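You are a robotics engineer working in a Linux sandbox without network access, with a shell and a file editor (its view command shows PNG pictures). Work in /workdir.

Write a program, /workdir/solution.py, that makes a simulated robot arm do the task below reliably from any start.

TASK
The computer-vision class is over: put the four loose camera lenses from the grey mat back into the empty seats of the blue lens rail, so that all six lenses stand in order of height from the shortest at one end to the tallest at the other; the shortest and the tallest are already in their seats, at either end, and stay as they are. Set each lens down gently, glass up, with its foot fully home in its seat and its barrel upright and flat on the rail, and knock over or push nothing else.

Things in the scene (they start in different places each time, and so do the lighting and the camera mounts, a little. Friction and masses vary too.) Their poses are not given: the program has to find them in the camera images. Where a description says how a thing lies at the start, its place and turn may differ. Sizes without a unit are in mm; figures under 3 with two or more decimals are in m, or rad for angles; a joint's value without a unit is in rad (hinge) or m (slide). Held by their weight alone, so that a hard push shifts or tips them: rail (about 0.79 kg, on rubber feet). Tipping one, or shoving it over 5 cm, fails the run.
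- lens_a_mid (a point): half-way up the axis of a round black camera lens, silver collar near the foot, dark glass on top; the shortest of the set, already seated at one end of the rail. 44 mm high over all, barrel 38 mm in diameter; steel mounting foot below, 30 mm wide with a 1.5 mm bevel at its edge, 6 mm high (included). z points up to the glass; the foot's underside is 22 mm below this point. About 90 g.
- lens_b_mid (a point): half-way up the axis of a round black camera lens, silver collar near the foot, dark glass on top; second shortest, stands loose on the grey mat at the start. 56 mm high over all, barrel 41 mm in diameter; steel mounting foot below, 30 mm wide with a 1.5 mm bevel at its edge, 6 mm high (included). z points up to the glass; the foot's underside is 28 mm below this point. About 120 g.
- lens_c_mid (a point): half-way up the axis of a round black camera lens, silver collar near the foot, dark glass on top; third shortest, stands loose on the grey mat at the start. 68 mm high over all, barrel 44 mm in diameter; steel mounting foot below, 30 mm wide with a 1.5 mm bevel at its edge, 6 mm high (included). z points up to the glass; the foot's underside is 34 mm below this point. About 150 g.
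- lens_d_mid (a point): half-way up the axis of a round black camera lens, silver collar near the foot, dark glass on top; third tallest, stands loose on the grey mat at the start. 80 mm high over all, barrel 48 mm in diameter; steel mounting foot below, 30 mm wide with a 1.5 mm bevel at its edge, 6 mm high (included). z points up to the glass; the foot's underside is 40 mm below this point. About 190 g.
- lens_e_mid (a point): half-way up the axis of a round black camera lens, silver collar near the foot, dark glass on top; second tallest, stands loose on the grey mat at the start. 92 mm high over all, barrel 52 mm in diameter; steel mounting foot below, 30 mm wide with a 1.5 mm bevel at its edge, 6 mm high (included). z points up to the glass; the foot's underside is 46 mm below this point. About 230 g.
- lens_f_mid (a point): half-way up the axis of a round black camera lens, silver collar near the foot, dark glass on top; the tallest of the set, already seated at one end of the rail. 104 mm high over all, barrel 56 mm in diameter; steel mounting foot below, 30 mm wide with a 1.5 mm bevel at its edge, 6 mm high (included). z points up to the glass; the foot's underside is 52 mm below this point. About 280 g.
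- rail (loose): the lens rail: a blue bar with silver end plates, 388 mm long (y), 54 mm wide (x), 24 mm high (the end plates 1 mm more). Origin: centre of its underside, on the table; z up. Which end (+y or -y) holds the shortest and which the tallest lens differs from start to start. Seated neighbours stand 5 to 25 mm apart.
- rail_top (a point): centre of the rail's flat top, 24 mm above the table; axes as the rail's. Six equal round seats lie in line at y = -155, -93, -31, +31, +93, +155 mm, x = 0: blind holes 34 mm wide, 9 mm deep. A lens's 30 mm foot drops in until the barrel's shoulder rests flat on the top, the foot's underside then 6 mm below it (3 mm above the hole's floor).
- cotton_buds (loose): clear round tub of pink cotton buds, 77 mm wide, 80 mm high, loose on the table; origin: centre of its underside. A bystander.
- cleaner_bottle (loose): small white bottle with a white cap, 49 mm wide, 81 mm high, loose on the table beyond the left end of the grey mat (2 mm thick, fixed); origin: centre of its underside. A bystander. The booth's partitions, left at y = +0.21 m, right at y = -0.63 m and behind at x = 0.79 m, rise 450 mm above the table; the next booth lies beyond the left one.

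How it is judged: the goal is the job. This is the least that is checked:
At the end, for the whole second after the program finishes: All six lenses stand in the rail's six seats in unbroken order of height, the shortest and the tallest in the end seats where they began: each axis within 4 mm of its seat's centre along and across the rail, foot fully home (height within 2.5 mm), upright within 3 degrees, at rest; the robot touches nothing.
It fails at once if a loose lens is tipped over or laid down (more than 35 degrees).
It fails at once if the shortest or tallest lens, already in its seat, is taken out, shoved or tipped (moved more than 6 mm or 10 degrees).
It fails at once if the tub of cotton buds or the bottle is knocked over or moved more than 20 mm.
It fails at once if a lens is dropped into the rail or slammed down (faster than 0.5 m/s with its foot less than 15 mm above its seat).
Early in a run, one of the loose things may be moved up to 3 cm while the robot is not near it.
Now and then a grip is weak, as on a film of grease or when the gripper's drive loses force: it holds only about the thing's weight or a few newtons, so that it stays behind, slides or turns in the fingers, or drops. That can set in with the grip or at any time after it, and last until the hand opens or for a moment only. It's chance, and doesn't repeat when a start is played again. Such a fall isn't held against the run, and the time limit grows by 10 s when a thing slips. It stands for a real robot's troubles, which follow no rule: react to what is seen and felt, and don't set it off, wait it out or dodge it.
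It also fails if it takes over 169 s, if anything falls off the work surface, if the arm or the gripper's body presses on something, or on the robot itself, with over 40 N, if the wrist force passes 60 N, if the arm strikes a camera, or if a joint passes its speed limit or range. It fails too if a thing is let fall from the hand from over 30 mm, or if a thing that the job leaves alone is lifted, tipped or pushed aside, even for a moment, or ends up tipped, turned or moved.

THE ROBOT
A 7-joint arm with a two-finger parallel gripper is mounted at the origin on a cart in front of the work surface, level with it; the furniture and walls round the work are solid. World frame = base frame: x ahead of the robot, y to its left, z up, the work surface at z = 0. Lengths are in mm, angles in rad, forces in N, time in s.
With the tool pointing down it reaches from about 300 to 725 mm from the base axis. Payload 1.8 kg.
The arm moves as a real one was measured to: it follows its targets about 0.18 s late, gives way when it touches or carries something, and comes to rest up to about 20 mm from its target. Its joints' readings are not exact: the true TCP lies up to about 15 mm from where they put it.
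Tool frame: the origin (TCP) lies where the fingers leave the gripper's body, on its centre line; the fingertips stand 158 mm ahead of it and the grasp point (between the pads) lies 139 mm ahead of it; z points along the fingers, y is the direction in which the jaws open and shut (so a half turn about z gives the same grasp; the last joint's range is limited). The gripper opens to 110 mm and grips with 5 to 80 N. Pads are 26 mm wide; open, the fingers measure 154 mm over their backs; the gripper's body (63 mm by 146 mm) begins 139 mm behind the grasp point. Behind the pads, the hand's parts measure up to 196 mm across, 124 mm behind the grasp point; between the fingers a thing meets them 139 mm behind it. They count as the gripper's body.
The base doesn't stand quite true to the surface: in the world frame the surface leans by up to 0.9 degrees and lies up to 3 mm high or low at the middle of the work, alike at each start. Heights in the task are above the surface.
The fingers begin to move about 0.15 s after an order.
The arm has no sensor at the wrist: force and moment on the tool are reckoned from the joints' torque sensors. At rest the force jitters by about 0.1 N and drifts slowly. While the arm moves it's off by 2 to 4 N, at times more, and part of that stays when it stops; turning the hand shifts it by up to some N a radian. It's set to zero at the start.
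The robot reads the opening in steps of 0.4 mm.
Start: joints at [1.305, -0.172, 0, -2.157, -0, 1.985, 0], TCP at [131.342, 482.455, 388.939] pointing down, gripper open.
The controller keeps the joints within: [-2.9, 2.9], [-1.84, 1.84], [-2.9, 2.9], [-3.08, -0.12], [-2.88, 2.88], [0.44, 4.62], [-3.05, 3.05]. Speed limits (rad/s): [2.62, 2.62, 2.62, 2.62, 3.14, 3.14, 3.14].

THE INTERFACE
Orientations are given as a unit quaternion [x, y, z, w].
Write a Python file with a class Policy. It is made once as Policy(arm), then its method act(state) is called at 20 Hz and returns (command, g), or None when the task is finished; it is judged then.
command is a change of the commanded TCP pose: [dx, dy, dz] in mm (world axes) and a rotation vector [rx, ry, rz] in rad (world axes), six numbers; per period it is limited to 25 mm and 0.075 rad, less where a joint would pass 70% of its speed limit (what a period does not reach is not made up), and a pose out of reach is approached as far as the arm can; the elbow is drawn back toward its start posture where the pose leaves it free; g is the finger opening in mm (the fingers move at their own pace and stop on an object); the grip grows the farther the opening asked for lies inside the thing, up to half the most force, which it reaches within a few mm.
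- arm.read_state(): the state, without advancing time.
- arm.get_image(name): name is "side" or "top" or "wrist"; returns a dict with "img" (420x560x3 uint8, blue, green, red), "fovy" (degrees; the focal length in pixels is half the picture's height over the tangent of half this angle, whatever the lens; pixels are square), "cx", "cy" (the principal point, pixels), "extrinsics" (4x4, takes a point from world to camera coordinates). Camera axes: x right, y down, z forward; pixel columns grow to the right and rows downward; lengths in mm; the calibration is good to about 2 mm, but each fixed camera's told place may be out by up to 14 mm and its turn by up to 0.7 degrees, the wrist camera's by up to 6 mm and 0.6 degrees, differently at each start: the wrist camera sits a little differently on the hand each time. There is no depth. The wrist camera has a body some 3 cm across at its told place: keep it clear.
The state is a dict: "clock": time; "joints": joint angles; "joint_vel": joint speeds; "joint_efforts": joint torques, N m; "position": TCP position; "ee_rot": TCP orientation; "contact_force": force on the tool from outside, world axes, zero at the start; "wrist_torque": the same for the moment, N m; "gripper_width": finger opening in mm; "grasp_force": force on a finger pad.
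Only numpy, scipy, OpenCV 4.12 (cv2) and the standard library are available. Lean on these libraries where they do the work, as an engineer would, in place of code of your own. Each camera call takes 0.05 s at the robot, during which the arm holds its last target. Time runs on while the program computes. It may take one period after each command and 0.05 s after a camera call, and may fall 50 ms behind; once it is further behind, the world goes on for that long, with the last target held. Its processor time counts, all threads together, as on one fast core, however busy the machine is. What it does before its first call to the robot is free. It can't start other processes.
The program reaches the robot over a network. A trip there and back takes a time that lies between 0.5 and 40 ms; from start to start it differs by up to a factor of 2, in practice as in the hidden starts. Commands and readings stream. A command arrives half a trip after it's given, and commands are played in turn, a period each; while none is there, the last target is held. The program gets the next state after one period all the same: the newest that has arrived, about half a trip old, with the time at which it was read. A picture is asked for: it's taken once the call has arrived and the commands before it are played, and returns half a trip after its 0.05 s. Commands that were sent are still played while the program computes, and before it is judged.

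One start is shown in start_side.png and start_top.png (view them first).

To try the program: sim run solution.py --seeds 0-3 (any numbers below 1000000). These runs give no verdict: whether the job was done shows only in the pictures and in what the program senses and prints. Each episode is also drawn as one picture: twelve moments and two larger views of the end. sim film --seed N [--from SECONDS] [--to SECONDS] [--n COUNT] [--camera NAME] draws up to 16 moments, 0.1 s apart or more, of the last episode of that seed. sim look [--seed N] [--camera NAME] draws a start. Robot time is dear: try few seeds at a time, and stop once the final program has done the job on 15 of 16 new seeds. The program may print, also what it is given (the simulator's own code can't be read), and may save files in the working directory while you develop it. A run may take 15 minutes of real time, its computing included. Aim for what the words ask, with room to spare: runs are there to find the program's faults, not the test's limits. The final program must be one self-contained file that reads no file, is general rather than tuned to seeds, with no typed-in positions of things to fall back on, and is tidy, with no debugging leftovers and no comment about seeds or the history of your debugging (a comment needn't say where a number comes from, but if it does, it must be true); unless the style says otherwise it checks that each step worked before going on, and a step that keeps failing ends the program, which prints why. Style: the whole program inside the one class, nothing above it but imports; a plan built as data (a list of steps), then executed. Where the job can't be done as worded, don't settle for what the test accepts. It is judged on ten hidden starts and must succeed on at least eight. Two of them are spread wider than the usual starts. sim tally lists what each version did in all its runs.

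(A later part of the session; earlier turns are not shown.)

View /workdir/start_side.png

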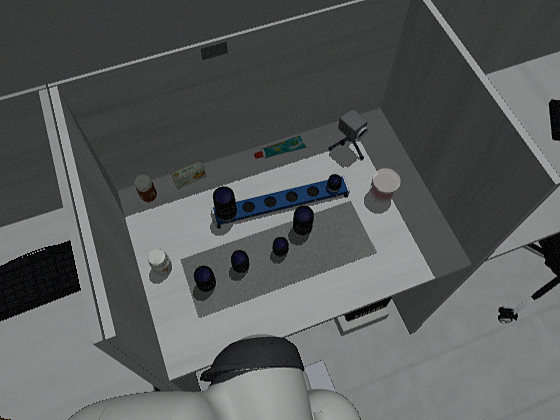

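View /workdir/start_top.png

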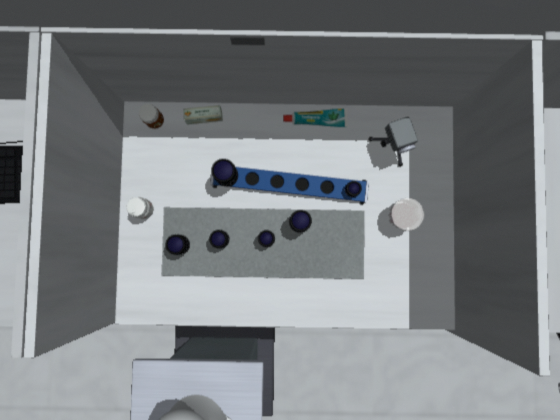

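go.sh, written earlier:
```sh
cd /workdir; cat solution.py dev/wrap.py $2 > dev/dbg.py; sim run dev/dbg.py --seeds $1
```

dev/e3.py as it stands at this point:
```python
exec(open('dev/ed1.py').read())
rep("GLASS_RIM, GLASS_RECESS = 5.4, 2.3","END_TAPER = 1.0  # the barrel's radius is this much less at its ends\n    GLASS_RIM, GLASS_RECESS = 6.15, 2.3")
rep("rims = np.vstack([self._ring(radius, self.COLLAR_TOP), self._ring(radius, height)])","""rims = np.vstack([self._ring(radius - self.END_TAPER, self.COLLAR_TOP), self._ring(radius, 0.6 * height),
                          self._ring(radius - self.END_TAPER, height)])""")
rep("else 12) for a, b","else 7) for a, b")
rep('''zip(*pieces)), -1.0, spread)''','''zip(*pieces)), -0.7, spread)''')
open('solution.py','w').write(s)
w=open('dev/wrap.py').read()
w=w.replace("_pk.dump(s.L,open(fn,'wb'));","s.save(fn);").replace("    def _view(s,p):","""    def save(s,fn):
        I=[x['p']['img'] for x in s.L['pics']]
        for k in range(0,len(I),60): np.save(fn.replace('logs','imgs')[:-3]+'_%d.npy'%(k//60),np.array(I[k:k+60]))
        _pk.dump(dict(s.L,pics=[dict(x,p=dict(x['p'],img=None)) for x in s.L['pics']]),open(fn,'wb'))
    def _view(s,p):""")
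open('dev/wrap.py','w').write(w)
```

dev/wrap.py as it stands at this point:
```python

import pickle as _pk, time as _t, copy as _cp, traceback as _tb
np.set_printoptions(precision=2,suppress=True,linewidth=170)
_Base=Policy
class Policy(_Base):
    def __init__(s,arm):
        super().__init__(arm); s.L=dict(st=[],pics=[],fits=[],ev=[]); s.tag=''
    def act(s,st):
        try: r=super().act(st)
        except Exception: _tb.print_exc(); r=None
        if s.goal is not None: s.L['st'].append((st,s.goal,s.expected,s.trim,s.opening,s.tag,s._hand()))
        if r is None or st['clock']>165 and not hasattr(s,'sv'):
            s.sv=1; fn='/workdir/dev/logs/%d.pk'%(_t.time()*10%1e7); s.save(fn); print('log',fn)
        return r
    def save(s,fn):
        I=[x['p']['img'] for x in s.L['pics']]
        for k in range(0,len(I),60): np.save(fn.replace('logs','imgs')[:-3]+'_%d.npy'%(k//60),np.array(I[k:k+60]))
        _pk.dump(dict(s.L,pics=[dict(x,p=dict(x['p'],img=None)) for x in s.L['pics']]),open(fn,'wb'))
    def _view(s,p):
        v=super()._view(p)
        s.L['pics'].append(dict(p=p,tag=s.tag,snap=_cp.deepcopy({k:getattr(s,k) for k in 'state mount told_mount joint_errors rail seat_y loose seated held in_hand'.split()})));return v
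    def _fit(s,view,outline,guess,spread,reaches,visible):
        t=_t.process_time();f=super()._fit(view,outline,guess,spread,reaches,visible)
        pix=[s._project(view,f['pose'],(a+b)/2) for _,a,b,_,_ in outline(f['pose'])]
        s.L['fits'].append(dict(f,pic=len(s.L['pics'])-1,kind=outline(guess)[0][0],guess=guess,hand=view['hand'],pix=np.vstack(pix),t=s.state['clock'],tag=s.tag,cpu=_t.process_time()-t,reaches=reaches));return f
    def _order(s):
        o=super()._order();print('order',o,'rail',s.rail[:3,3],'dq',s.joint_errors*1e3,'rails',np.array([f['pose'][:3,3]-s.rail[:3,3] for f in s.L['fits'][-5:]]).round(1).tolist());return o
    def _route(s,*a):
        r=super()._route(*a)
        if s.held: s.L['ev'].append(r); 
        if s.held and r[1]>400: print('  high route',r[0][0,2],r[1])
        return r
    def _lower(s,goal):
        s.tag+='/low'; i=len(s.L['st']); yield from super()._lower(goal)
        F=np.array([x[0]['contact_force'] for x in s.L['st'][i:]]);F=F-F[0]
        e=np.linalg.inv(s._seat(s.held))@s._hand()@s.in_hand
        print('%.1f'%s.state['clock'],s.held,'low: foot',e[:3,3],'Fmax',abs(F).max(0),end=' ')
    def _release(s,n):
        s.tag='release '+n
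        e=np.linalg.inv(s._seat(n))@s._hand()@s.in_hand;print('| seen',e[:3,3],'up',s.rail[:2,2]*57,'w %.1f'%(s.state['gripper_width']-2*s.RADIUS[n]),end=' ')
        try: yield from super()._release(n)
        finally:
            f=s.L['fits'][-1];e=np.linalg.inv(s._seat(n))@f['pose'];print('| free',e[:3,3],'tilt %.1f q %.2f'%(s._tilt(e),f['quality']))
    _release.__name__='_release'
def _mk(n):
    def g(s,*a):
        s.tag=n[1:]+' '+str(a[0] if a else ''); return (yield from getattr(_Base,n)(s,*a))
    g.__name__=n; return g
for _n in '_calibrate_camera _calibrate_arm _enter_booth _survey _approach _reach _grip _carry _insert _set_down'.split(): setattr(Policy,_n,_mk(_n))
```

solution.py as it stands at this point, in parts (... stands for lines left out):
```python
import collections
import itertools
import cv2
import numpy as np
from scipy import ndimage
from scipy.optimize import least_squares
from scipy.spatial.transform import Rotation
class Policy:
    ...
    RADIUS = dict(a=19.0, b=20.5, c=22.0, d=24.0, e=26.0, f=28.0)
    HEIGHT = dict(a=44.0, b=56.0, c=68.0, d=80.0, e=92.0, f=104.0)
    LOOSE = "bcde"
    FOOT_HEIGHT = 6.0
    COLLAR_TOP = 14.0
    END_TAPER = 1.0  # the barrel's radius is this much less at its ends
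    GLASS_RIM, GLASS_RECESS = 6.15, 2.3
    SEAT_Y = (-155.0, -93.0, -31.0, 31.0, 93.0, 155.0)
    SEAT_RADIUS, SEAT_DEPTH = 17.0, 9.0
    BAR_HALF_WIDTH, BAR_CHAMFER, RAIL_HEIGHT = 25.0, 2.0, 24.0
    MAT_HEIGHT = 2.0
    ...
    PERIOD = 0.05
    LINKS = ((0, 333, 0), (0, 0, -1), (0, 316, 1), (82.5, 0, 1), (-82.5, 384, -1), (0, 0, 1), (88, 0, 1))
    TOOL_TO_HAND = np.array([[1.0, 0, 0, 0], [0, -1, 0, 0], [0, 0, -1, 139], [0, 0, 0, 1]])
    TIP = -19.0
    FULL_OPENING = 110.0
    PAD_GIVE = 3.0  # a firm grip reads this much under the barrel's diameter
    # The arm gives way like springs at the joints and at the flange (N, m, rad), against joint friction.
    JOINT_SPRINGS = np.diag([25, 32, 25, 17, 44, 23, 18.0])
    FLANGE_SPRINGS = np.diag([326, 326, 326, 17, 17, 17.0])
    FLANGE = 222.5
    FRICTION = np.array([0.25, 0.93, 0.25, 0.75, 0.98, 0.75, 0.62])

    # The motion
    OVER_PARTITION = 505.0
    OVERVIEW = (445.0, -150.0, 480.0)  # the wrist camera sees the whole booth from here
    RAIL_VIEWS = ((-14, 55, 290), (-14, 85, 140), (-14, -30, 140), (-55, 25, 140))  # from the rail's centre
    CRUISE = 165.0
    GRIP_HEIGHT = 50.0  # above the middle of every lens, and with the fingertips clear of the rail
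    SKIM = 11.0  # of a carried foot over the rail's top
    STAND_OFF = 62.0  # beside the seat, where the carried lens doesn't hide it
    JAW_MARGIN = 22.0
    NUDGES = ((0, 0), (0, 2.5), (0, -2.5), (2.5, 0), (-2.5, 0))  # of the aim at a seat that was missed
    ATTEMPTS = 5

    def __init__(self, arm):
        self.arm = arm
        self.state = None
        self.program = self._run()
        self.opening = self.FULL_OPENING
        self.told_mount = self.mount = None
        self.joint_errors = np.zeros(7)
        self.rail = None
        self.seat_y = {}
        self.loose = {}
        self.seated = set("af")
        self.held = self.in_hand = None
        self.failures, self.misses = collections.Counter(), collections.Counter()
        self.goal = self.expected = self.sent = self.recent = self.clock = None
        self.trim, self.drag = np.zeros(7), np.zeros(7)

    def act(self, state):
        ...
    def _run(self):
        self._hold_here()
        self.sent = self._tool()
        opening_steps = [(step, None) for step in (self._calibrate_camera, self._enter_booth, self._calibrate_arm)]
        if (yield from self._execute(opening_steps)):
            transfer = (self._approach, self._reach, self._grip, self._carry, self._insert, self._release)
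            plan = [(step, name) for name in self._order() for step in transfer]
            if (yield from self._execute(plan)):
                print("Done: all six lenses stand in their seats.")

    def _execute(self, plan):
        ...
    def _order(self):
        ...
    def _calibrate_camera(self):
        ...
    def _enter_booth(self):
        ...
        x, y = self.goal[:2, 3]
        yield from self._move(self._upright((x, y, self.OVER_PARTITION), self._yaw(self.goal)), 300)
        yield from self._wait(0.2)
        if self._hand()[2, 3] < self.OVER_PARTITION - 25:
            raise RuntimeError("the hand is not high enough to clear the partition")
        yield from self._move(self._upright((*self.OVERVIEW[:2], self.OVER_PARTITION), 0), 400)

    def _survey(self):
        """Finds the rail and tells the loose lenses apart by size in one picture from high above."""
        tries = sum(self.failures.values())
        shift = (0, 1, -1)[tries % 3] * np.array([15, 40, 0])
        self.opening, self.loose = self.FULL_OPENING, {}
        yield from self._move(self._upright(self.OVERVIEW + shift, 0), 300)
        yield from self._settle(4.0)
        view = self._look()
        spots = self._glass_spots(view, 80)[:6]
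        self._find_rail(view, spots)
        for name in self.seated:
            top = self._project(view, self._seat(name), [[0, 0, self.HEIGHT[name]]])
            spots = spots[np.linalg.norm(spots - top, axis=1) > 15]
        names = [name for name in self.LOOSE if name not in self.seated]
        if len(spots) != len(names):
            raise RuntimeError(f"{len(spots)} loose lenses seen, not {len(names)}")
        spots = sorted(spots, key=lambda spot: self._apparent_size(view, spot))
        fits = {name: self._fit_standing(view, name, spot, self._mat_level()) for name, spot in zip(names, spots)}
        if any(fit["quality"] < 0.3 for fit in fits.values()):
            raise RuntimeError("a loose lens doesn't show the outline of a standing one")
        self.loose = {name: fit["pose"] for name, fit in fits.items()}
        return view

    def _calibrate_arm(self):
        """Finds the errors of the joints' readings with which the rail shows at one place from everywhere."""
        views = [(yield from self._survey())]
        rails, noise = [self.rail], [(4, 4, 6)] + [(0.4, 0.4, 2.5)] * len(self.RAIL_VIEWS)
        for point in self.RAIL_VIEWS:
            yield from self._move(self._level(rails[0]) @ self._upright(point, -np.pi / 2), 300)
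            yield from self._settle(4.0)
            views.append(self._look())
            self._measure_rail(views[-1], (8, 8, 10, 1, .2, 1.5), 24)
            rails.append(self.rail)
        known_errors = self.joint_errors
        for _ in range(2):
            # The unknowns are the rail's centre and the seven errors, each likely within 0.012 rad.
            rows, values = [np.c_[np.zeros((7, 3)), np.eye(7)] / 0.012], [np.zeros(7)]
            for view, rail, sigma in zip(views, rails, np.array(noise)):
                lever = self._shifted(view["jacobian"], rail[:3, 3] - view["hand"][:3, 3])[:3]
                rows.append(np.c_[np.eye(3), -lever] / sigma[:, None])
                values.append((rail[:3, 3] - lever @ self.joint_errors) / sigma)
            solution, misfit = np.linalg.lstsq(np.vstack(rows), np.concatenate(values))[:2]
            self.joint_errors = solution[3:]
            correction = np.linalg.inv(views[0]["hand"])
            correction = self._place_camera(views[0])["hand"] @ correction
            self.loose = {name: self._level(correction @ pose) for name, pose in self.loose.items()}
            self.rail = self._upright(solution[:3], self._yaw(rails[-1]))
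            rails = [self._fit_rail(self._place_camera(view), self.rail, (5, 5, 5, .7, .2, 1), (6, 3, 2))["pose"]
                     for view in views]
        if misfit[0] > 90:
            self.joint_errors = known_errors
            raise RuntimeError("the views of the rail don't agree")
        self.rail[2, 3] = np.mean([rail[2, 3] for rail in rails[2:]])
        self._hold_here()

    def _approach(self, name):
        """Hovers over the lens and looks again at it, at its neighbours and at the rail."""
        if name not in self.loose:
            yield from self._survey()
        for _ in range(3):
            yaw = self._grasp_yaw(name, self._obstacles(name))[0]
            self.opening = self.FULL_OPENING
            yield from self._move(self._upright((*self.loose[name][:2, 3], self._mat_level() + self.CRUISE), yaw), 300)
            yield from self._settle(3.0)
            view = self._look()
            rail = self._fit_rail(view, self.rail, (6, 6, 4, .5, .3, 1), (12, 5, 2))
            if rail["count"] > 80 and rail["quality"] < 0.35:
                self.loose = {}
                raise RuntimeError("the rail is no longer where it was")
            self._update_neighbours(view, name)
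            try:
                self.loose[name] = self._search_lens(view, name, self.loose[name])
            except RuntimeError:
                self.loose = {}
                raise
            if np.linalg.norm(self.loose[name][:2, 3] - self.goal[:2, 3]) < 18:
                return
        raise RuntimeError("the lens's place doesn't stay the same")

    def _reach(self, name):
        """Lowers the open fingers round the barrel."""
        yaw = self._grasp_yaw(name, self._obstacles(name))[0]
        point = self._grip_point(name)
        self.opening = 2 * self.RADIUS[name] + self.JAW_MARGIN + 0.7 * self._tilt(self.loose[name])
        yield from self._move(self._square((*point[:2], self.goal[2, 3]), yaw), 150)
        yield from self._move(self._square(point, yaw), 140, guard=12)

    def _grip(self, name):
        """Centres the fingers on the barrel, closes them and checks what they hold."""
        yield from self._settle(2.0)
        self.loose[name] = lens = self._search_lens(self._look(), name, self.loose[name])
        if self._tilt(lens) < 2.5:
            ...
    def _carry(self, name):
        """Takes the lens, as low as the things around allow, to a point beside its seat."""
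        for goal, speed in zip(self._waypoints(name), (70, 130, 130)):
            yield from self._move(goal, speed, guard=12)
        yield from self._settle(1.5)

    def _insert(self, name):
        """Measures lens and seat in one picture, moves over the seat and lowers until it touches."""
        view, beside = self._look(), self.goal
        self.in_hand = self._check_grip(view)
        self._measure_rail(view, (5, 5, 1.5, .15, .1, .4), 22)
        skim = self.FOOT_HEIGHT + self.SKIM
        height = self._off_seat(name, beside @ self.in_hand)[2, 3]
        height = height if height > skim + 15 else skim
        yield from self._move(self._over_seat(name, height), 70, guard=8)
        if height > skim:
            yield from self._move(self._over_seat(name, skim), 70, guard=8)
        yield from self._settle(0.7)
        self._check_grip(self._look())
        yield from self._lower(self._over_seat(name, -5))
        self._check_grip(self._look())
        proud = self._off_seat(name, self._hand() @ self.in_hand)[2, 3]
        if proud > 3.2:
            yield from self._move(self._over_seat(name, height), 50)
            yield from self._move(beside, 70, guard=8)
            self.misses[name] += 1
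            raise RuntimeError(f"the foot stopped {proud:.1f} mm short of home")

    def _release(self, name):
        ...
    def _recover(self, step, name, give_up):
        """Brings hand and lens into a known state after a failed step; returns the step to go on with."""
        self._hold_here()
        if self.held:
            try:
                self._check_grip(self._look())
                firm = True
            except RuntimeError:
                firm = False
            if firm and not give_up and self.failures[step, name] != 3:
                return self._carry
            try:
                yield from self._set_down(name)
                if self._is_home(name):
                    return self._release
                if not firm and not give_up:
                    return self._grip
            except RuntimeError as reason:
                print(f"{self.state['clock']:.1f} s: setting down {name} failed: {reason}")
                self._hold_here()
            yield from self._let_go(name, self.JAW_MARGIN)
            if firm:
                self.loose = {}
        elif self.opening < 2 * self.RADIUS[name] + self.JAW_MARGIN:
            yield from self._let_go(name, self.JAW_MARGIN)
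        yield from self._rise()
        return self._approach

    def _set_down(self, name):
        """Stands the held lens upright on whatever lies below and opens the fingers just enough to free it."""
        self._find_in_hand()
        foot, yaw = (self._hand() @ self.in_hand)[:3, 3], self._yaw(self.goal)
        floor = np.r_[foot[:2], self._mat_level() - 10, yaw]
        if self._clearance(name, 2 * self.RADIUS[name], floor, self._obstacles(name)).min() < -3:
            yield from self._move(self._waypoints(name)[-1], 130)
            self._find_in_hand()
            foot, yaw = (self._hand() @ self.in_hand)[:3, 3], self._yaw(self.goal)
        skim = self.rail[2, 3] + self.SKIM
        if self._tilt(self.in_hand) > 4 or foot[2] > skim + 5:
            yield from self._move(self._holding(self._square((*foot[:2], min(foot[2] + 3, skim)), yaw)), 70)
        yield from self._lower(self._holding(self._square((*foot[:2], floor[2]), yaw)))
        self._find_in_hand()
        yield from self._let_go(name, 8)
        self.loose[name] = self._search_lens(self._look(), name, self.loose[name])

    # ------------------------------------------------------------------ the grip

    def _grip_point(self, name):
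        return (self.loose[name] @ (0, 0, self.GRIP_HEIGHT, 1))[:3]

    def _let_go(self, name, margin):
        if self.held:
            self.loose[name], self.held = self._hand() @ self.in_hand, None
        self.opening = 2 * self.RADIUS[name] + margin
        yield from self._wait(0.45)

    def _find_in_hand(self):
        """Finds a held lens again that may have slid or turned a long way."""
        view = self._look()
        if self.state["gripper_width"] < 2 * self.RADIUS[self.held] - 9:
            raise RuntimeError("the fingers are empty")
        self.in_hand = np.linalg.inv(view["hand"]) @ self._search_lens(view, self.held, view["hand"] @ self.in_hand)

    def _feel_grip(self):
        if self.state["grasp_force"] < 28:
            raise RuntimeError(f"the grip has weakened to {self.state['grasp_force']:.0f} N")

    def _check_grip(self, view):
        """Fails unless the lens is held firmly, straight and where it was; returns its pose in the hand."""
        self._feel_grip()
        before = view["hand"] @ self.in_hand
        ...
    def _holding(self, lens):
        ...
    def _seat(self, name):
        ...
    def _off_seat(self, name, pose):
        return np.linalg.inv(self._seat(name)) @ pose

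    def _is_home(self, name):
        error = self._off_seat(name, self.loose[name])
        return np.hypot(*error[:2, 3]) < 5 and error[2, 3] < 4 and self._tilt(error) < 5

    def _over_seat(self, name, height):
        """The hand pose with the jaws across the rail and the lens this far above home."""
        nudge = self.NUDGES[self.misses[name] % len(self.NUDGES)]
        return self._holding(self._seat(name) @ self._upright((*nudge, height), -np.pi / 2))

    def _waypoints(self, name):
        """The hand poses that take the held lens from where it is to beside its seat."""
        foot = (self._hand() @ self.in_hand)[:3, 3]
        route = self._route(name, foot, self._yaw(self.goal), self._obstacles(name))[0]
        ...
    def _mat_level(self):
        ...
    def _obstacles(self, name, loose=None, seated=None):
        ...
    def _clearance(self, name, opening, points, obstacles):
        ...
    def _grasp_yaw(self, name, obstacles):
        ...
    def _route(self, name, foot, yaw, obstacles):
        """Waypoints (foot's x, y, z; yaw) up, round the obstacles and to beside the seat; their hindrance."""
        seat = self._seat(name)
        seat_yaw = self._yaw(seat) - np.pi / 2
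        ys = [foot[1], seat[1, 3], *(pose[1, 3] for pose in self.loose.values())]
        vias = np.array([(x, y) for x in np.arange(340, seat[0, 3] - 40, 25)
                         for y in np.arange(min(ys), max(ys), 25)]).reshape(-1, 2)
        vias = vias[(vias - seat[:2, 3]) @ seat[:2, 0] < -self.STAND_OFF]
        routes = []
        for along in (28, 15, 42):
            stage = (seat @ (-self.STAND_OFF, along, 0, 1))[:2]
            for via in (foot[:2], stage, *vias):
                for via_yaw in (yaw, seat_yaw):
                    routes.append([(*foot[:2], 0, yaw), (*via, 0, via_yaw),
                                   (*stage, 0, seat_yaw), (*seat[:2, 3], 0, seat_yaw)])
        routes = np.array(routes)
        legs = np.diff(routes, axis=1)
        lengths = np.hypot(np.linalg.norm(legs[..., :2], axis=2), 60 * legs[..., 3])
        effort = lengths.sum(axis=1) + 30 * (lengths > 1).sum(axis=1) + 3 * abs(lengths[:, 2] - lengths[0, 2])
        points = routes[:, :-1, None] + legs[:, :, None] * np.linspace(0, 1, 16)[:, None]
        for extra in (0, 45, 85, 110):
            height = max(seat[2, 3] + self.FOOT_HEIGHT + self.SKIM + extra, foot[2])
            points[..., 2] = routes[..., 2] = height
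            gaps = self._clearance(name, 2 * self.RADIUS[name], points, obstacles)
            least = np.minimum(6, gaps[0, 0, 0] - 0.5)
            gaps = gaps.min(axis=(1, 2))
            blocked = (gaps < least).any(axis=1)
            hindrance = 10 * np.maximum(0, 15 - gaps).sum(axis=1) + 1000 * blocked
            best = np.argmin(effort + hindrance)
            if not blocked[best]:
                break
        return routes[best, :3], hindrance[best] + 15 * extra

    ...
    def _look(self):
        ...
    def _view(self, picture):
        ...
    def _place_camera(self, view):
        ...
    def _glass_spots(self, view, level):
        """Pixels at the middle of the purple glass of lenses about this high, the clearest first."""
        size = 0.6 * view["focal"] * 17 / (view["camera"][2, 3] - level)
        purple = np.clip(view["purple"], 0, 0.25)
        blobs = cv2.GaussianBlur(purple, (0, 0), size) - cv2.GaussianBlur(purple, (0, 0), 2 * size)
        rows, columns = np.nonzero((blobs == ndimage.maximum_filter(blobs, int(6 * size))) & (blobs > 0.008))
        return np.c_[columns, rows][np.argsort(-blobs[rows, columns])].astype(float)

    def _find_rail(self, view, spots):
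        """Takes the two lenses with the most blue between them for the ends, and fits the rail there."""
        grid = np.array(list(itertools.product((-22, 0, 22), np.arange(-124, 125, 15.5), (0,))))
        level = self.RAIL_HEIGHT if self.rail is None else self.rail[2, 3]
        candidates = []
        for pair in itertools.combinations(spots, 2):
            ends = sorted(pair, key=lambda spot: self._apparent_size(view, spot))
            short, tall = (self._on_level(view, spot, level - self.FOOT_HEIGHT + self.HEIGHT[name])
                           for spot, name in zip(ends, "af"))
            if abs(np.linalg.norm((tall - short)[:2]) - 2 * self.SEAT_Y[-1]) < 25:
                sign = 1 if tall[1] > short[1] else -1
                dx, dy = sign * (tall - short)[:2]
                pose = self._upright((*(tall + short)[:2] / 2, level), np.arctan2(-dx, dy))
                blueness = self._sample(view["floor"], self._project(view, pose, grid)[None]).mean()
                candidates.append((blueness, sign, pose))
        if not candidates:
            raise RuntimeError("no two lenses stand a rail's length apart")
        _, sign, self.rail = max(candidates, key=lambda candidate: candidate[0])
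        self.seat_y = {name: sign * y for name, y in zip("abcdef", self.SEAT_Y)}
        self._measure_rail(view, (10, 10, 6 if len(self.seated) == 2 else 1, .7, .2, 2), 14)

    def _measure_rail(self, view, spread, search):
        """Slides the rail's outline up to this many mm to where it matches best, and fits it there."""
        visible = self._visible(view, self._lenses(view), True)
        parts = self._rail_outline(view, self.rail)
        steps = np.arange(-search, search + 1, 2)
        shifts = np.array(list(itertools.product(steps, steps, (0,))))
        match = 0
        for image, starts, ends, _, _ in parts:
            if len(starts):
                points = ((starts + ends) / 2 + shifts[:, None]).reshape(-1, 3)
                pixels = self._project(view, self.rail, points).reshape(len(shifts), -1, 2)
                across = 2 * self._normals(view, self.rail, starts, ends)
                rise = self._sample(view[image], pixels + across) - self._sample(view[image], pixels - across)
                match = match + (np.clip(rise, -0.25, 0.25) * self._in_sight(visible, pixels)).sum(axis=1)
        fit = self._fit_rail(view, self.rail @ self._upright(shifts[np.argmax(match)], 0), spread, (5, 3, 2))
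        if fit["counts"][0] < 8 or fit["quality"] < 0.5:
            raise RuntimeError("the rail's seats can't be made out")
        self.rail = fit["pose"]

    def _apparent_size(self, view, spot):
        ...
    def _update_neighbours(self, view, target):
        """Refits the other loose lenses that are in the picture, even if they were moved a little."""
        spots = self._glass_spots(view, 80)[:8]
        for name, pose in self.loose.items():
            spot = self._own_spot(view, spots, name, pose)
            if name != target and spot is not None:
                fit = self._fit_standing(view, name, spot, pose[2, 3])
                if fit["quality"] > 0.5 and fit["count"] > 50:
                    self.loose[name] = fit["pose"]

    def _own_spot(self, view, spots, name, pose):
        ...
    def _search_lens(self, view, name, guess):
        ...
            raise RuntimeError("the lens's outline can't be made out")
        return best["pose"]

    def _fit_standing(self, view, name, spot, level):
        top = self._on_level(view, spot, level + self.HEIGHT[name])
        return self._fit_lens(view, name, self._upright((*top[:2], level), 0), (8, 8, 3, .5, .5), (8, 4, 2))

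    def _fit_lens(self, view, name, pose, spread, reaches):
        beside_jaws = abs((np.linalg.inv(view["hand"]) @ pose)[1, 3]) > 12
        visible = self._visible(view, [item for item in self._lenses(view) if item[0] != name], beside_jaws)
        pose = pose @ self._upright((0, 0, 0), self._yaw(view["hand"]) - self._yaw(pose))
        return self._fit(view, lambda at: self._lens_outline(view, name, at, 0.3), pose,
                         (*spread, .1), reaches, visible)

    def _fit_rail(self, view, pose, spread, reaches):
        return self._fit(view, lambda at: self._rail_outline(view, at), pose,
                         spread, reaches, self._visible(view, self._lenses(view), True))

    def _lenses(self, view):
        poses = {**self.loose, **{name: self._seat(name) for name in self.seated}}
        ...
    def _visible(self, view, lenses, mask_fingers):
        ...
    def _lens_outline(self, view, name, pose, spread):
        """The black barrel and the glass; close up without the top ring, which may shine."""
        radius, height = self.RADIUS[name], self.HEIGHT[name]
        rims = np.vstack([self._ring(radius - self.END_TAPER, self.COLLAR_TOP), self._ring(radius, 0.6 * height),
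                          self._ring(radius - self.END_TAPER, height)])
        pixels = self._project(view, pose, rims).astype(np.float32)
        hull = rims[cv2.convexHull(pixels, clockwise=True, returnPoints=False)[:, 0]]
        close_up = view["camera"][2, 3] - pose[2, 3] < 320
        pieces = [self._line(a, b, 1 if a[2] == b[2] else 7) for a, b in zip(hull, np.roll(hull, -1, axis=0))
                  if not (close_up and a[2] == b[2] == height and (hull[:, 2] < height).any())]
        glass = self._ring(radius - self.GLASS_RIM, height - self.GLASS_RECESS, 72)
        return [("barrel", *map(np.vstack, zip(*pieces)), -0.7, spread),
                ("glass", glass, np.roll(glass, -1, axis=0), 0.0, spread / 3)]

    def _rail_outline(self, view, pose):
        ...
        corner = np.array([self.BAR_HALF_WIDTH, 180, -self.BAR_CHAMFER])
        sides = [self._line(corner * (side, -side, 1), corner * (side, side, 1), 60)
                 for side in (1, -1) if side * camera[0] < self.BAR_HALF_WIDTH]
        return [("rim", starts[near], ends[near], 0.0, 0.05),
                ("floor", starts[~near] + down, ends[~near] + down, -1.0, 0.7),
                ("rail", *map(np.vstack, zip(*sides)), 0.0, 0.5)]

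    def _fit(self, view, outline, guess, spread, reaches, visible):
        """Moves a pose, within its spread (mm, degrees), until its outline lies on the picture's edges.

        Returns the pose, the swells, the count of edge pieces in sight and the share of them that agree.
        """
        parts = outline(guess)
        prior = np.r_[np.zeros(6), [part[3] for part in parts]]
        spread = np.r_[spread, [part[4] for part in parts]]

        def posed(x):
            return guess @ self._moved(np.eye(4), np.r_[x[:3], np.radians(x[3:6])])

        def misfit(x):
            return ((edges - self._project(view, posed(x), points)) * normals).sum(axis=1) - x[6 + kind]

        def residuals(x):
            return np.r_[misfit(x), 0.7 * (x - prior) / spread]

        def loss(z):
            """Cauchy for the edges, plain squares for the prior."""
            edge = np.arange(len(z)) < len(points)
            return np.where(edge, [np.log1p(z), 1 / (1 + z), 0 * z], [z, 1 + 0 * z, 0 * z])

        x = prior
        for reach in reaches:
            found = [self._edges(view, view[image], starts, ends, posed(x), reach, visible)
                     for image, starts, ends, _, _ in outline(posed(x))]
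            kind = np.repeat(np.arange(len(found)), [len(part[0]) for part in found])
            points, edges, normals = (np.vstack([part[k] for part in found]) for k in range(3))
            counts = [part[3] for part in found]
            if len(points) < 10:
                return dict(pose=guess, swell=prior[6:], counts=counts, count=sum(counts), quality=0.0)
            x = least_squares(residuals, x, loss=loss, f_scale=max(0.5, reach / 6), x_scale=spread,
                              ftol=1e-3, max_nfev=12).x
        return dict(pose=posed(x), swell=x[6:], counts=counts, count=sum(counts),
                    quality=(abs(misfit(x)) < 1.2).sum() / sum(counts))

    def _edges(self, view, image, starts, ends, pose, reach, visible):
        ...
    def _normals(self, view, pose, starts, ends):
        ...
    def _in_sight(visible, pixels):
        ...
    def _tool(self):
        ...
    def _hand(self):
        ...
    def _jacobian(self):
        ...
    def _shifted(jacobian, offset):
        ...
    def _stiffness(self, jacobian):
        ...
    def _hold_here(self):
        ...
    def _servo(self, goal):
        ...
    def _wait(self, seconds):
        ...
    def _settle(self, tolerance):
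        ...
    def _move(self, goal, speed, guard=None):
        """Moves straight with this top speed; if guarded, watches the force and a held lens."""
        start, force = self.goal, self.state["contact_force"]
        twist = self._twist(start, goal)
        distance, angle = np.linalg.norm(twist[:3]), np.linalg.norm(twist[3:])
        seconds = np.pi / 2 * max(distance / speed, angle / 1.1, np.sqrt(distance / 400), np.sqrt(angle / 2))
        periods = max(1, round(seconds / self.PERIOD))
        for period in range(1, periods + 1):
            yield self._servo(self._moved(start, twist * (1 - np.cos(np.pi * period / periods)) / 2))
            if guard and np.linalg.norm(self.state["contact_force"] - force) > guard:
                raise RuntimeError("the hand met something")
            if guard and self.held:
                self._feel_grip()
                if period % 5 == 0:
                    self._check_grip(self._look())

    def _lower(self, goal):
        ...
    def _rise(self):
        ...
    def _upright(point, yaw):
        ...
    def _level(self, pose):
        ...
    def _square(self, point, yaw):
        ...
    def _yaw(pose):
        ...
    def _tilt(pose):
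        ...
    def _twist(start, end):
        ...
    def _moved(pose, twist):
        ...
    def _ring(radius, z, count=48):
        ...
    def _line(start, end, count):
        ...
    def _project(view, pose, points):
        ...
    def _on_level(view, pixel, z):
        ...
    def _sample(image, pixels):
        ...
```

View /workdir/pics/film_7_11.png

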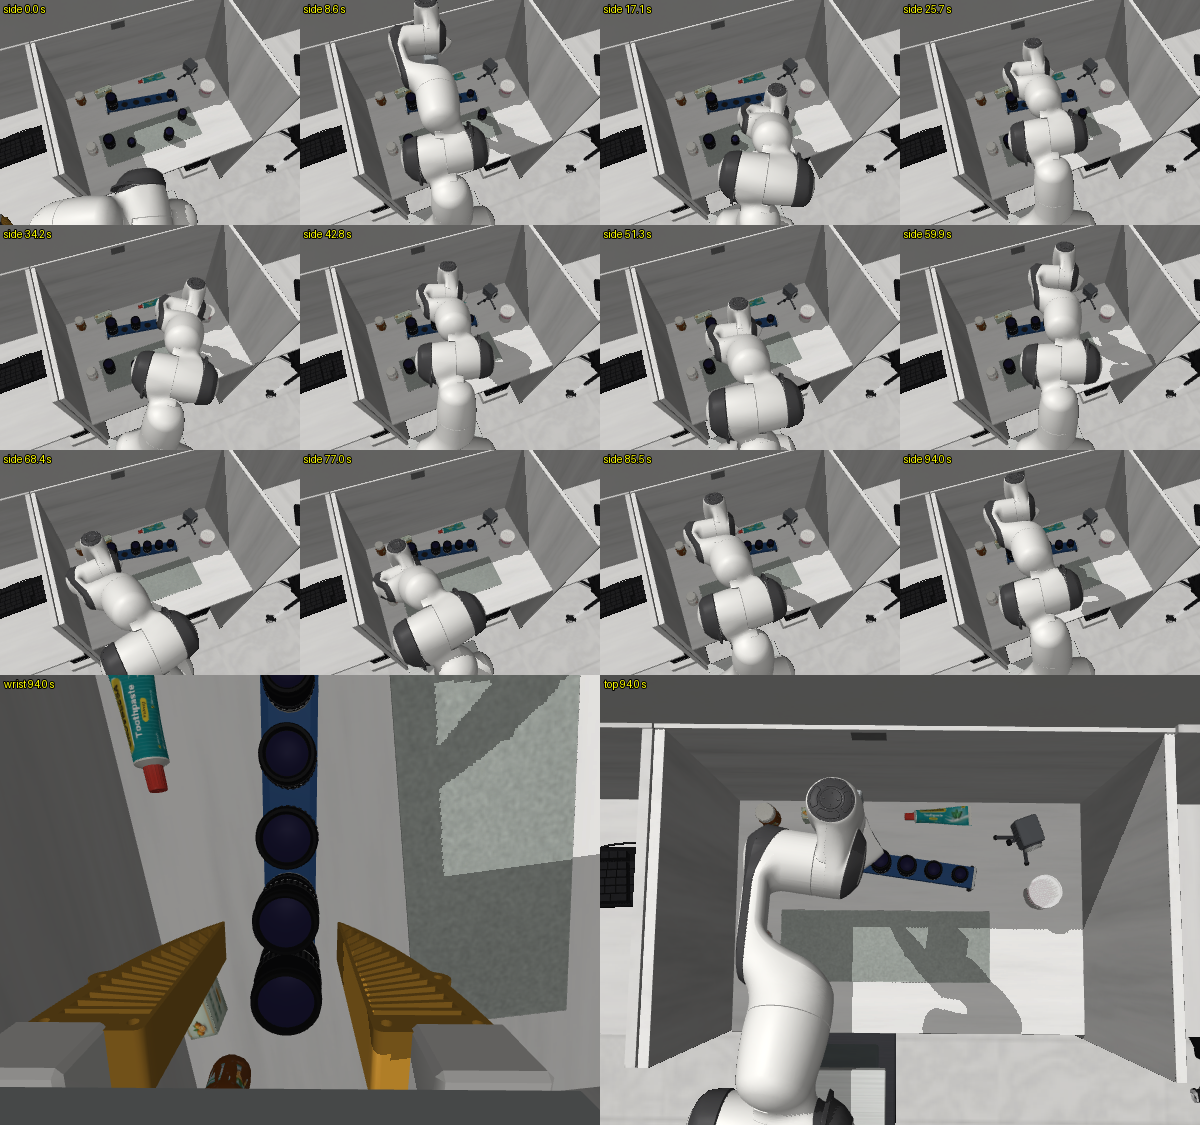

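```bash
cd /workdir; cat > dev/e4.py <<'E'
exec(open('dev/ed1.py').read())
rep("6.15, 2.3","6.2, 2.3")
rep("[0.25, 0.93, 0.25,","[0.17, 0.93, 0.17,")
rep("((-14, 55, 290),","((-45, 55, 290),")
rep('''    STAND_OFF = 62.0  # beside the seat, where the carried lens doesn't hide it
''','''    STAND_OFFS = ((-72, 25), (-72, 42), (-60, 25), (-72, 0), (-60, 0))  # from a seat, to see it past the held lens
    GATE = -50.0  # from here a lens goes straight in between its neighbours
    LEFT_LIMIT = 70.0  # farther left, the forearm comes near the partition
''')
rep('''        opening_steps = [(step, None) for step in (self._calibrate_camera, self._enter_booth, self._calibrate_arm)]
        if (yield from self._execute(opening_steps)):''','''        preparation = (self._calibrate_camera, self._enter_booth, self._calibrate_arm, self._survey)
        if (yield from self._execute([(step, None) for step in preparation])):''')
i=s.index('    def _survey');j=s.index('    def _approach')
s=s[:i]+'''    def _calibrate_arm(self):
        """Finds the errors of the joints' readings with which the rail shows at one place from everywhere."""
        views = [(yield from self._overview())]
        rails, noise = [self.rail], [(4, 4, 6)] + [(0.4, 0.4, 2.5)] * len(self.RAIL_VIEWS)
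        goals = np.array([self._level(self.rail) @ self._upright(point, -np.pi / 2) for point in self.RAIL_VIEWS])
        goals[:, 1, 3] -= max(0, goals[:, 1, 3].max() - self.LEFT_LIMIT)
        for goal in goals:
            yield from self._move(goal, 300)
            yield from self._settle(4.0)
            views.append(self._look())
            self._measure_rail(views[-1], (8, 8, 10, 1, .2, 1.5), 24)
            rails.append(self.rail)
        for _ in range(2):
            # The unknowns are the rail's centre and the seven errors, each likely within 0.012 rad.
            rows, values = [np.c_[np.zeros((7, 3)), np.eye(7)] / 0.012], [np.zeros(7)]
            for view, rail, sigma in zip(views, rails, np.array(noise)):
                lever = self._shifted(view["jacobian"], rail[:3, 3] - view["hand"][:3, 3])[:3]
                rows.append(np.c_[np.eye(3), -lever] / sigma[:, None])
                values.append((rail[:3, 3] - lever @ self.joint_errors) / sigma)
            solution, misfit = np.linalg.lstsq(np.vstack(rows), np.concatenate(values))[:2]
            self.joint_errors = solution[3:]
            self.rail = self._upright(solution[:3], self._yaw(rails[-1]))
            rails = [self._fit_rail(self._place_camera(view), self.rail, (5, 5, 5, .7, .2, 1), (6, 3, 2))["pose"]
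                     for view in views]
        self.rail[2, 3] = self.rail_level = np.mean([rail[2, 3] for rail in rails[2:]])
        if misfit[0] > 40:
            self.joint_errors, self.rail_level = np.zeros(7), None
        self._hold_here()
        if self.rail_level is None:
            raise RuntimeError("the views of the rail don't agree")

    def _overview(self):
        """Finds the rail in a picture from high above, taken from a little elsewhere after each failure."""
        shift = (0, 1, -1)[sum(self.failures.values()) % 3] * np.array([15, 40, 0])
        self.opening, self.loose = self.FULL_OPENING, {}
        yield from self._move(self._upright(self.OVERVIEW + shift, 0), 350)
        yield from self._settle(4.0)
        view = self._look()
        self._find_rail(view)
        return view

    def _survey(self):
        """Finds the loose lenses and tells them apart by size."""
        known = self.rail
        view = yield from self._overview()
        spots = self._glass_spots(view, 80)[:6]
        for name in self.seated:
            top = self._project(view, self._seat(name), [[0, 0, self.HEIGHT[name]]])
            spots = spots[np.linalg.norm(spots - top, axis=1) > 15]
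        names = [name for name in self.LOOSE if name not in self.seated]
        if len(spots) != len(names):
            raise RuntimeError(f"{len(spots)} loose lenses seen, not {len(names)}")
        spots = sorted(spots, key=lambda spot: self._apparent_size(view, spot))
        fits = {name: self._fit_standing(view, name, spot, self._mat_level()) for name, spot in zip(names, spots)}
        if any(fit["quality"] < 0.3 for fit in fits.values()):
            raise RuntimeError("a loose lens doesn't show the outline of a standing one")
        # Unless the rail has been moved, the close views of it are truer and show this one's error.
        error = self._twist(self.rail, known)
        unmoved = np.linalg.norm(error[:2]) < 9 and abs(error[5]) < 0.02
        self.rail = known if unmoved else self._square((*self.rail[:2, 3], known[2, 3]), self._yaw(self.rail))
        shift = self._upright((*error[:2] * unmoved, 0), 0)
        self.loose = {name: shift @ fit["pose"] for name, fit in fits.items()}

'''+s[j:]
rep("        self.rail = None\n","        self.rail = self.rail_level = None\n")
rep("def _find_rail(self, view, spots)","def _find_rail(self, view)")
rep("itertools.combinations(spots, 2)","itertools.combinations(self._glass_spots(view, 80)[:6], 2)")
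rep("level = self.RAIL_HEIGHT if self.rail is None else self.rail[2, 3]","level = self.rail_level or self.RAIL_HEIGHT")
rep("6 if len(self.seated) == 2 else 1","1 if self.rail_level else 6")
rep('''rail["count"] > 80 and rail["quality"] < 0.35''','''rail["counts"][0] > 25 and rail["agreeing"][0] < 0.3 * rail["counts"][0]''')
rep('''if fit["counts"][0] < 8 or fit["quality"] < 0.5:''','''if fit["agreeing"][0] < max(8, 0.5 * fit["counts"][0]):''')
rep('''fit["quality"] > 0.5 and fit["count"] > 50''','''fit["quality"] > 0.5 and fit["counts"][1] > 36''')
rep('''        Returns the pose, the swells, the count of edge pieces in sight and the share of them that agree.''','''        `masks` tell for each part of the outline, or all alike, where it can be seen. Returns the pose, for
        each part the swell and the counts of pieces in sight and agreeing, and the share that agree.''')
rep("def _fit(self, view, outline, guess, spread, reaches, visible)","def _fit(self, view, outline, guess, spread, reaches, *masks)")
rep('''            found = [self._edges(view, view[image], starts, ends, posed(x), reach, visible)
                     for image, starts, ends, _, _ in outline(posed(x))]''','''            found = [self._edges(view, view[image], starts, ends, posed(x), reach, mask)
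                     for (image, starts, ends, _, _), mask in zip(outline(posed(x)), itertools.cycle(masks))]''')
rep("counts=counts, count=sum(counts), quality=0.0)","counts=counts, agreeing=[0] * len(parts), quality=0.0)")
rep('''        return dict(pose=posed(x), swell=x[6:], counts=counts, count=sum(counts),
                    quality=(abs(misfit(x)) < 1.2).sum() / sum(counts))''','''        agreeing = np.bincount(kind[abs(misfit(x)) < 1.2], minlength=len(parts))
        return dict(pose=posed(x), swell=x[6:], counts=counts, agreeing=agreeing, quality=sum(agreeing) / sum(counts))''')
fn('_fit_lens','''
    def _fit_lens(self, view, name, pose, spread, reaches):
        beside_jaws = abs((np.linalg.inv(view["hand"]) @ pose)[1, 3]) > 12
        others = [item for item in self._lenses(view) if item[0] != name]
        pose = pose @ self._upright((0, 0, 0), self._yaw(view["hand"]) - self._yaw(pose))
        return self._fit(view, lambda at: self._lens_outline(view, name, at, 0.3), pose, (*spread, .1), reaches,
                         self._visible(view, others, beside_jaws), self._visible(view, [], beside_jaws))
''')
rep("0.0, spread / 3)]","0.0, spread / 5)]")
rep("proud > 3.2","proud > 2.8")
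rep("error[2, 3] < 4 and","error[2, 3] < 3.3 and")
rep("zip(self._waypoints(name), (70, 130, 130))","zip(self._waypoints(name), (70, 120, 120))")
rep("period % 5 == 0","period % 4 == 0")
rep('''        yield from self._move(self._over_seat(name, height), 70, guard=8)
''','''        yield from self._move(self._over_seat(name, height, self.GATE), 70, guard=8)
        yield from self._move(self._over_seat(name, height), 70, guard=8)
''')
rep('''            yield from self._move(beside, 70, guard=8)
''','''            yield from self._move(self._over_seat(name, height, self.GATE), 70, guard=8)
''')
rep('''        view, beside = self._look(), self.goal
''','''        view = self._look()
''')
rep("beside @ self.in_hand","self.goal @ self.in_hand")
rep('''def _over_seat(self, name, height):
        """The hand pose with the jaws across the rail and the lens this far above home."""
        nudge = self.NUDGES[self.misses[name] % len(self.NUDGES)]
        return self._holding(self._seat(name) @ self._upright((*nudge, height), -np.pi / 2))''','''def _over_seat(self, name, height, across=0.0):
        """The hand pose with the jaws across the rail and the lens this far from home."""
        x, y = self.NUDGES[self.misses[name] % len(self.NUDGES)]
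        return self._holding(self._seat(name) @ self._upright((x + across, y, height), -np.pi / 2))''')
i=s.index('        vias = vias[(vias');j=s.index('        points = routes[:, :-1')
s=s[:i]+'''        vias = vias[(vias - seat[:2, 3]) @ seat[:2, 0] < self.GATE - 10]
        gate = (seat @ (self.GATE, 0, 0, 1))[:2]
        routes, effort = [], []
        for rank, stand_off in enumerate(self.STAND_OFFS):
            stand = (seat @ (*stand_off, 0, 1))[:2]
            for via, via_yaw in itertools.product((foot[:2], stand, gate, *vias), (yaw, seat_yaw)):
                routes.append([(*foot[:2], 0, yaw), (*via, 0, via_yaw), (*stand, 0, seat_yaw),
                               (*gate, 0, seat_yaw), (*seat[:2, 3], 0, seat_yaw)])
                effort.append(50 * rank + 10 * max(0, stand[1] - self.LEFT_LIMIT))
        routes = np.array(routes)
        legs = np.diff(routes, axis=1)
        lengths = np.hypot(np.linalg.norm(legs[..., :2], axis=2), 60 * legs[..., 3])
        effort += lengths.sum(axis=1) + 30 * (lengths > 1).sum(axis=1)
'''+s[j:]
rep('''            if firm and not give_up and self.failures[step, name] != 3:
                return self._carry
''','''            start_afresh = give_up or self.failures[step, name] == 3
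            if firm and not start_afresh:
                return self._carry
''')
rep("if not firm and not give_up:","if not start_afresh:")
fn('_set_down','''
    def _set_down(self, name):
        """Stands the held lens upright on whatever lies below and opens the fingers just enough to free it."""
        foot, yaw = self._find_in_hand(), self._yaw(self.goal)
        below = np.r_[foot[:2], self._mat_level(), yaw]
        if self._clearance(name, 2 * self.RADIUS[name], below, self._obstacles(name)).min() < -3:
            yield from self._move(self._waypoints(name)[-1], 130)
            foot, yaw = self._find_in_hand(), self._yaw(self.goal)
        x, y, z, _ = np.linalg.solve(self.rail, (*foot, 1))

        def at_height(height):
            return self._holding(self._square((self.rail @ (x, y, height, 1))[:3], yaw))

        if self._tilt(self.in_hand) > 4 or z > self.SKIM + 5:
            yield from self._move(at_height(min(z + 3, self.SKIM)), 70)
        floor = -self.FOOT_HEIGHT if abs(x) < self.BAR_HALF_WIDTH else -self.RAIL_HEIGHT
        yield from self._lower(at_height(min(floor, z) - 5))
        self._find_in_hand()
        yield from self._let_go(name, 9)
        self.loose[name] = self._search_lens(self._look(), name, self.loose[name])
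''')
fn('_find_in_hand','''
    def _find_in_hand(self):
        """Finds a held lens again that may have slid or turned a long way; returns where its foot is."""
        view = self._look()
        if self.state["gripper_width"] < 2 * self.RADIUS[self.held] - 9:
            raise RuntimeError("the fingers are empty")
        lens = self._search_lens(view, self.held, view["hand"] @ self.in_hand)
        self.in_hand = np.linalg.inv(view["hand"]) @ lens
        return lens[:3, 3]
''')
open('solution.py','w').write(s)
w=open('dev/wrap.py').read()
w=w.replace("guess,spread,reaches,visible)","guess,spread,reaches,*visible)").replace("joint_errors rail","joint_errors rail_level rail").replace("dict(f,pic","dict(f,count=sum(f['counts']),pic")
w=w.replace(",'rails',np.array([f['pose'][:3,3]-s.rail[:3,3] for f in s.L['fits'][-5:]]).round(1).tolist()",",'sizes',s.sizes")
w=w.replace("    def _order(s):","    def _apparent_size(s,v,sp):\n        r=super()._apparent_size(v,sp);s.sizes=np.sort(list(v['sizes'].values()));return r\n    def _order(s):")
open('dev/wrap.py','w').write(w)
E
python3 dev/e4.py; bash dev/go.sh 13-16
```

```text
seed 13: ran (86.17 s, 1.5 s of it while the program computed)
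  peaks (forces smoothed over 0.04 s; joint_speed as a share of its limit): {'wrist_N': 4.25, 'joint_speed': 0.38}
  printed:
    order ['e', 'd', 'c', 'b'] rail [ 613.21 -235.14   22.04] dq [-0.05 -1.67 -3.11 -4.66 15.41 -5.01 -8.09] sizes [-2.71 -1.61 -0.2   0.02  1.36  3.14]
    32.0 e low: foot [0.2  0.41 0.77] Fmax [2.18 1.16 8.98] | seen [0.2  0.41 0.77] up [-0.18  0.49] w -2.5 | free [-0.55  0.01  0.27] tilt 1.1 q 1.00
    48.4 d low: foot [-0.12 -0.38 -0.64] Fmax [3.97 2.1  7.14] | seen [-0.12 -0.38 -0.64] up [-0.06  0.66] w -2.6 | free [-1.17 -1.05 -0.24] tilt 1.0 q 0.95
    66.3 c low: foot [ 0.07  0.11 -0.78] Fmax [2.47 1.87 7.74] | seen [ 0.07  0.11 -0.78] up [-0.12  0.55] w -2.4 | free [-1.01  0.62 -1.23] tilt 0.6 q 0.86
    83.1 b low: foot [-0.04  0.32 -2.11] Fmax [3.85 1.76 5.14] | seen [-0.04  0.32 -2.11] up [-0.15  0.72] w -2.8 | free [-0.43  1.2  -0.91] tilt 0.7 q 0.87
    Done: all six lenses stand in their seats.
    log /workdir/dev/logs/2228048.pk
seed 14: ran (84.71 s, 2.12 s of it while the program computed)
  peaks (forces smoothed over 0.04 s; joint_speed as a share of its limit): {'wrist_N': 6.58, 'joint_speed': 0.37}
  printed:
    order ['e', 'c', 'd', 'b'] rail [ 615.23 -142.48   20.74] dq [-0.15 -1.02 -3.13 -5.27 14.62 -5.77 -8.6 ] sizes [-2.82 -1.5  -0.53 -0.2   1.18  3.04]
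    33.0 e low: foot [ 0.08 -0.6  -0.34] Fmax [2.24 1.71 6.67] | seen [ 0.08 -0.6  -0.34] up [-0.08  0.67] w -2.5 | free [-0.32 -0.13 -0.15] tilt 0.3 q 0.92
    47.7 c low: foot [ 0.42 -0.03 -1.1 ] Fmax [1.57 3.42 6.9 ] | seen [ 0.42 -0.03 -1.1 ] up [-0.16  1.03] w -2.4 | free [-0.22  0.6   0.  ] tilt 0.1 q 0.83
    63.3 d low: foot [ 0.01 -0.46  1.39] Fmax [1.71 2.61 7.35] | seen [ 0.01 -0.46  1.39] up [-0.23  1.18] w -2.6 | free [-0.28  0.53  0.67] tilt 0.2 q 0.91
    81.4 b low: foot [ 0.1  -0.07 -1.72] Fmax [1.77 2.02 6.79] | seen [ 0.1  -0.07 -1.72] up [-0.43  1.7 ] w -2.8 | free [ 4.27 -2.4   0.05] tilt 5.6 q 0.64
    Done: all six lenses stand in their seats.
    log /workdir/dev/logs/2227931.pk
seed 15: ran (91.0 s, 1.8 s of it while the program computed)
  peaks (forces smoothed over 0.04 s; joint_speed as a share of its limit): {'wrist_N': 4.8, 'joint_speed': 0.41}
  printed:
    order ['e', 'd', 'c', 'b'] rail [602.12 -30.94  20.76] dq [-0.12 -0.05 -5.   -3.46 14.13 -6.36 -6.98] sizes [-2.76 -1.7  -0.39 -0.05  1.16  3.11]
    20.8 s: grip e failed: the grip has weakened to 12 N
    22.1 e low: foot [-183.59 -258.63  -24.27] Fmax [0.81 0.52 1.88] 37.5 e low: foot [-0.07 -0.04 -0.02] Fmax [2.1  1.55 8.1 ] | seen [-0.07 -0.04 -0.02] up [0.12 0.71] w -3.2 | free [-0.56  0.06  0.36] tilt 0.5 q 0.96
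    53.6 d low: foot [ 0.07 -0.06  0.13] Fmax [2.97 3.21 7.38] | seen [ 0.07 -0.06  0.13] up [0.09 0.8 ] w -3.4 | free [-0.72  0.12  0.46] tilt 0.4 q 0.94
    73.7 c low: foot [ 0.03 -0.01 -1.15] Fmax [1.37 1.17 7.19] | seen [ 0.03 -0.01 -1.15] up [0.21 1.03] w -3.6 | free [-0.96  0.06 -0.68] tilt 0.3 q 0.90
    88.1 b low: foot [ 0.22  0.25 -3.09] Fmax [2.19 2.94 4.23] | seen [ 0.22  0.25 -3.09] up [0.26 1.4 ] w -4.0 | free [-0.1   0.71 -3.41] tilt 0.2 q 0.85
    Done: all six lenses stand in their seats.
    log /workdir/dev/logs/2229602.pk
seed 16: ran (84.72 s, 1.96 s of it while the program computed)
  peaks (forces smoothed over 0.04 s; joint_speed as a share of its limit): {'wrist_N': 3.35, 'joint_speed': 0.4}
  printed:
    order ['e', 'd', 'c', 'b'] rail [ 642.38 -152.93   21.36] dq [-0.13 -0.42 -2.78 -4.74 15.11 -5.85 -8.53] sizes [-2.59 -1.55 -0.97 -0.21  1.32  3.11]
    29.7 e low: foot [ 0.11  0.28 -2.79] Fmax [1.84 2.04 3.96] | seen [ 0.11  0.28 -2.79] up [-0.04  0.67] w -2.5 | free [-0.59  0.11 -2.48] tilt 1.0 q 0.96
    46.6 d low: foot [ 0.16  0.25 -2.73] Fmax [1.67 1.53 4.09] | seen [ 0.16  0.25 -2.73] up [0.09 0.91] w -2.6 | free [-0.56 -0.96 -1.59] tilt 1.4 q 0.93
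    64.5 c low: foot [ 0.05 -0.45 -2.61] Fmax [1.46 1.88 3.05] | seen [ 0.05 -0.45 -2.61] up [0.16 1.09] w -2.8 | free [-1.1  -0.84 -0.86] tilt 0.8 q 0.85
    81.3 b low: foot [ 0.04 -0.21 -1.04] Fmax [2.36 2.52 6.73] | seen [ 0.04 -0.21 -1.04] up [0.4  1.47] w -2.8 | free [ 2.84 -1.6  -1.46] tilt 4.5 q 0.73
    Done: all six lenses stand in their seats.
    log /workdir/dev/logs/2228248.pk
seed 13 drawn, picture: /workdir/pics/film_11_13.png
seed 14 drawn, picture: /workdir/pics/film_11_14.png
seed 15 drawn, picture: /workdir/pics/film_11_15.png
seed 16 drawn, picture: /workdir/pics/film_11_16.png
4 run
```

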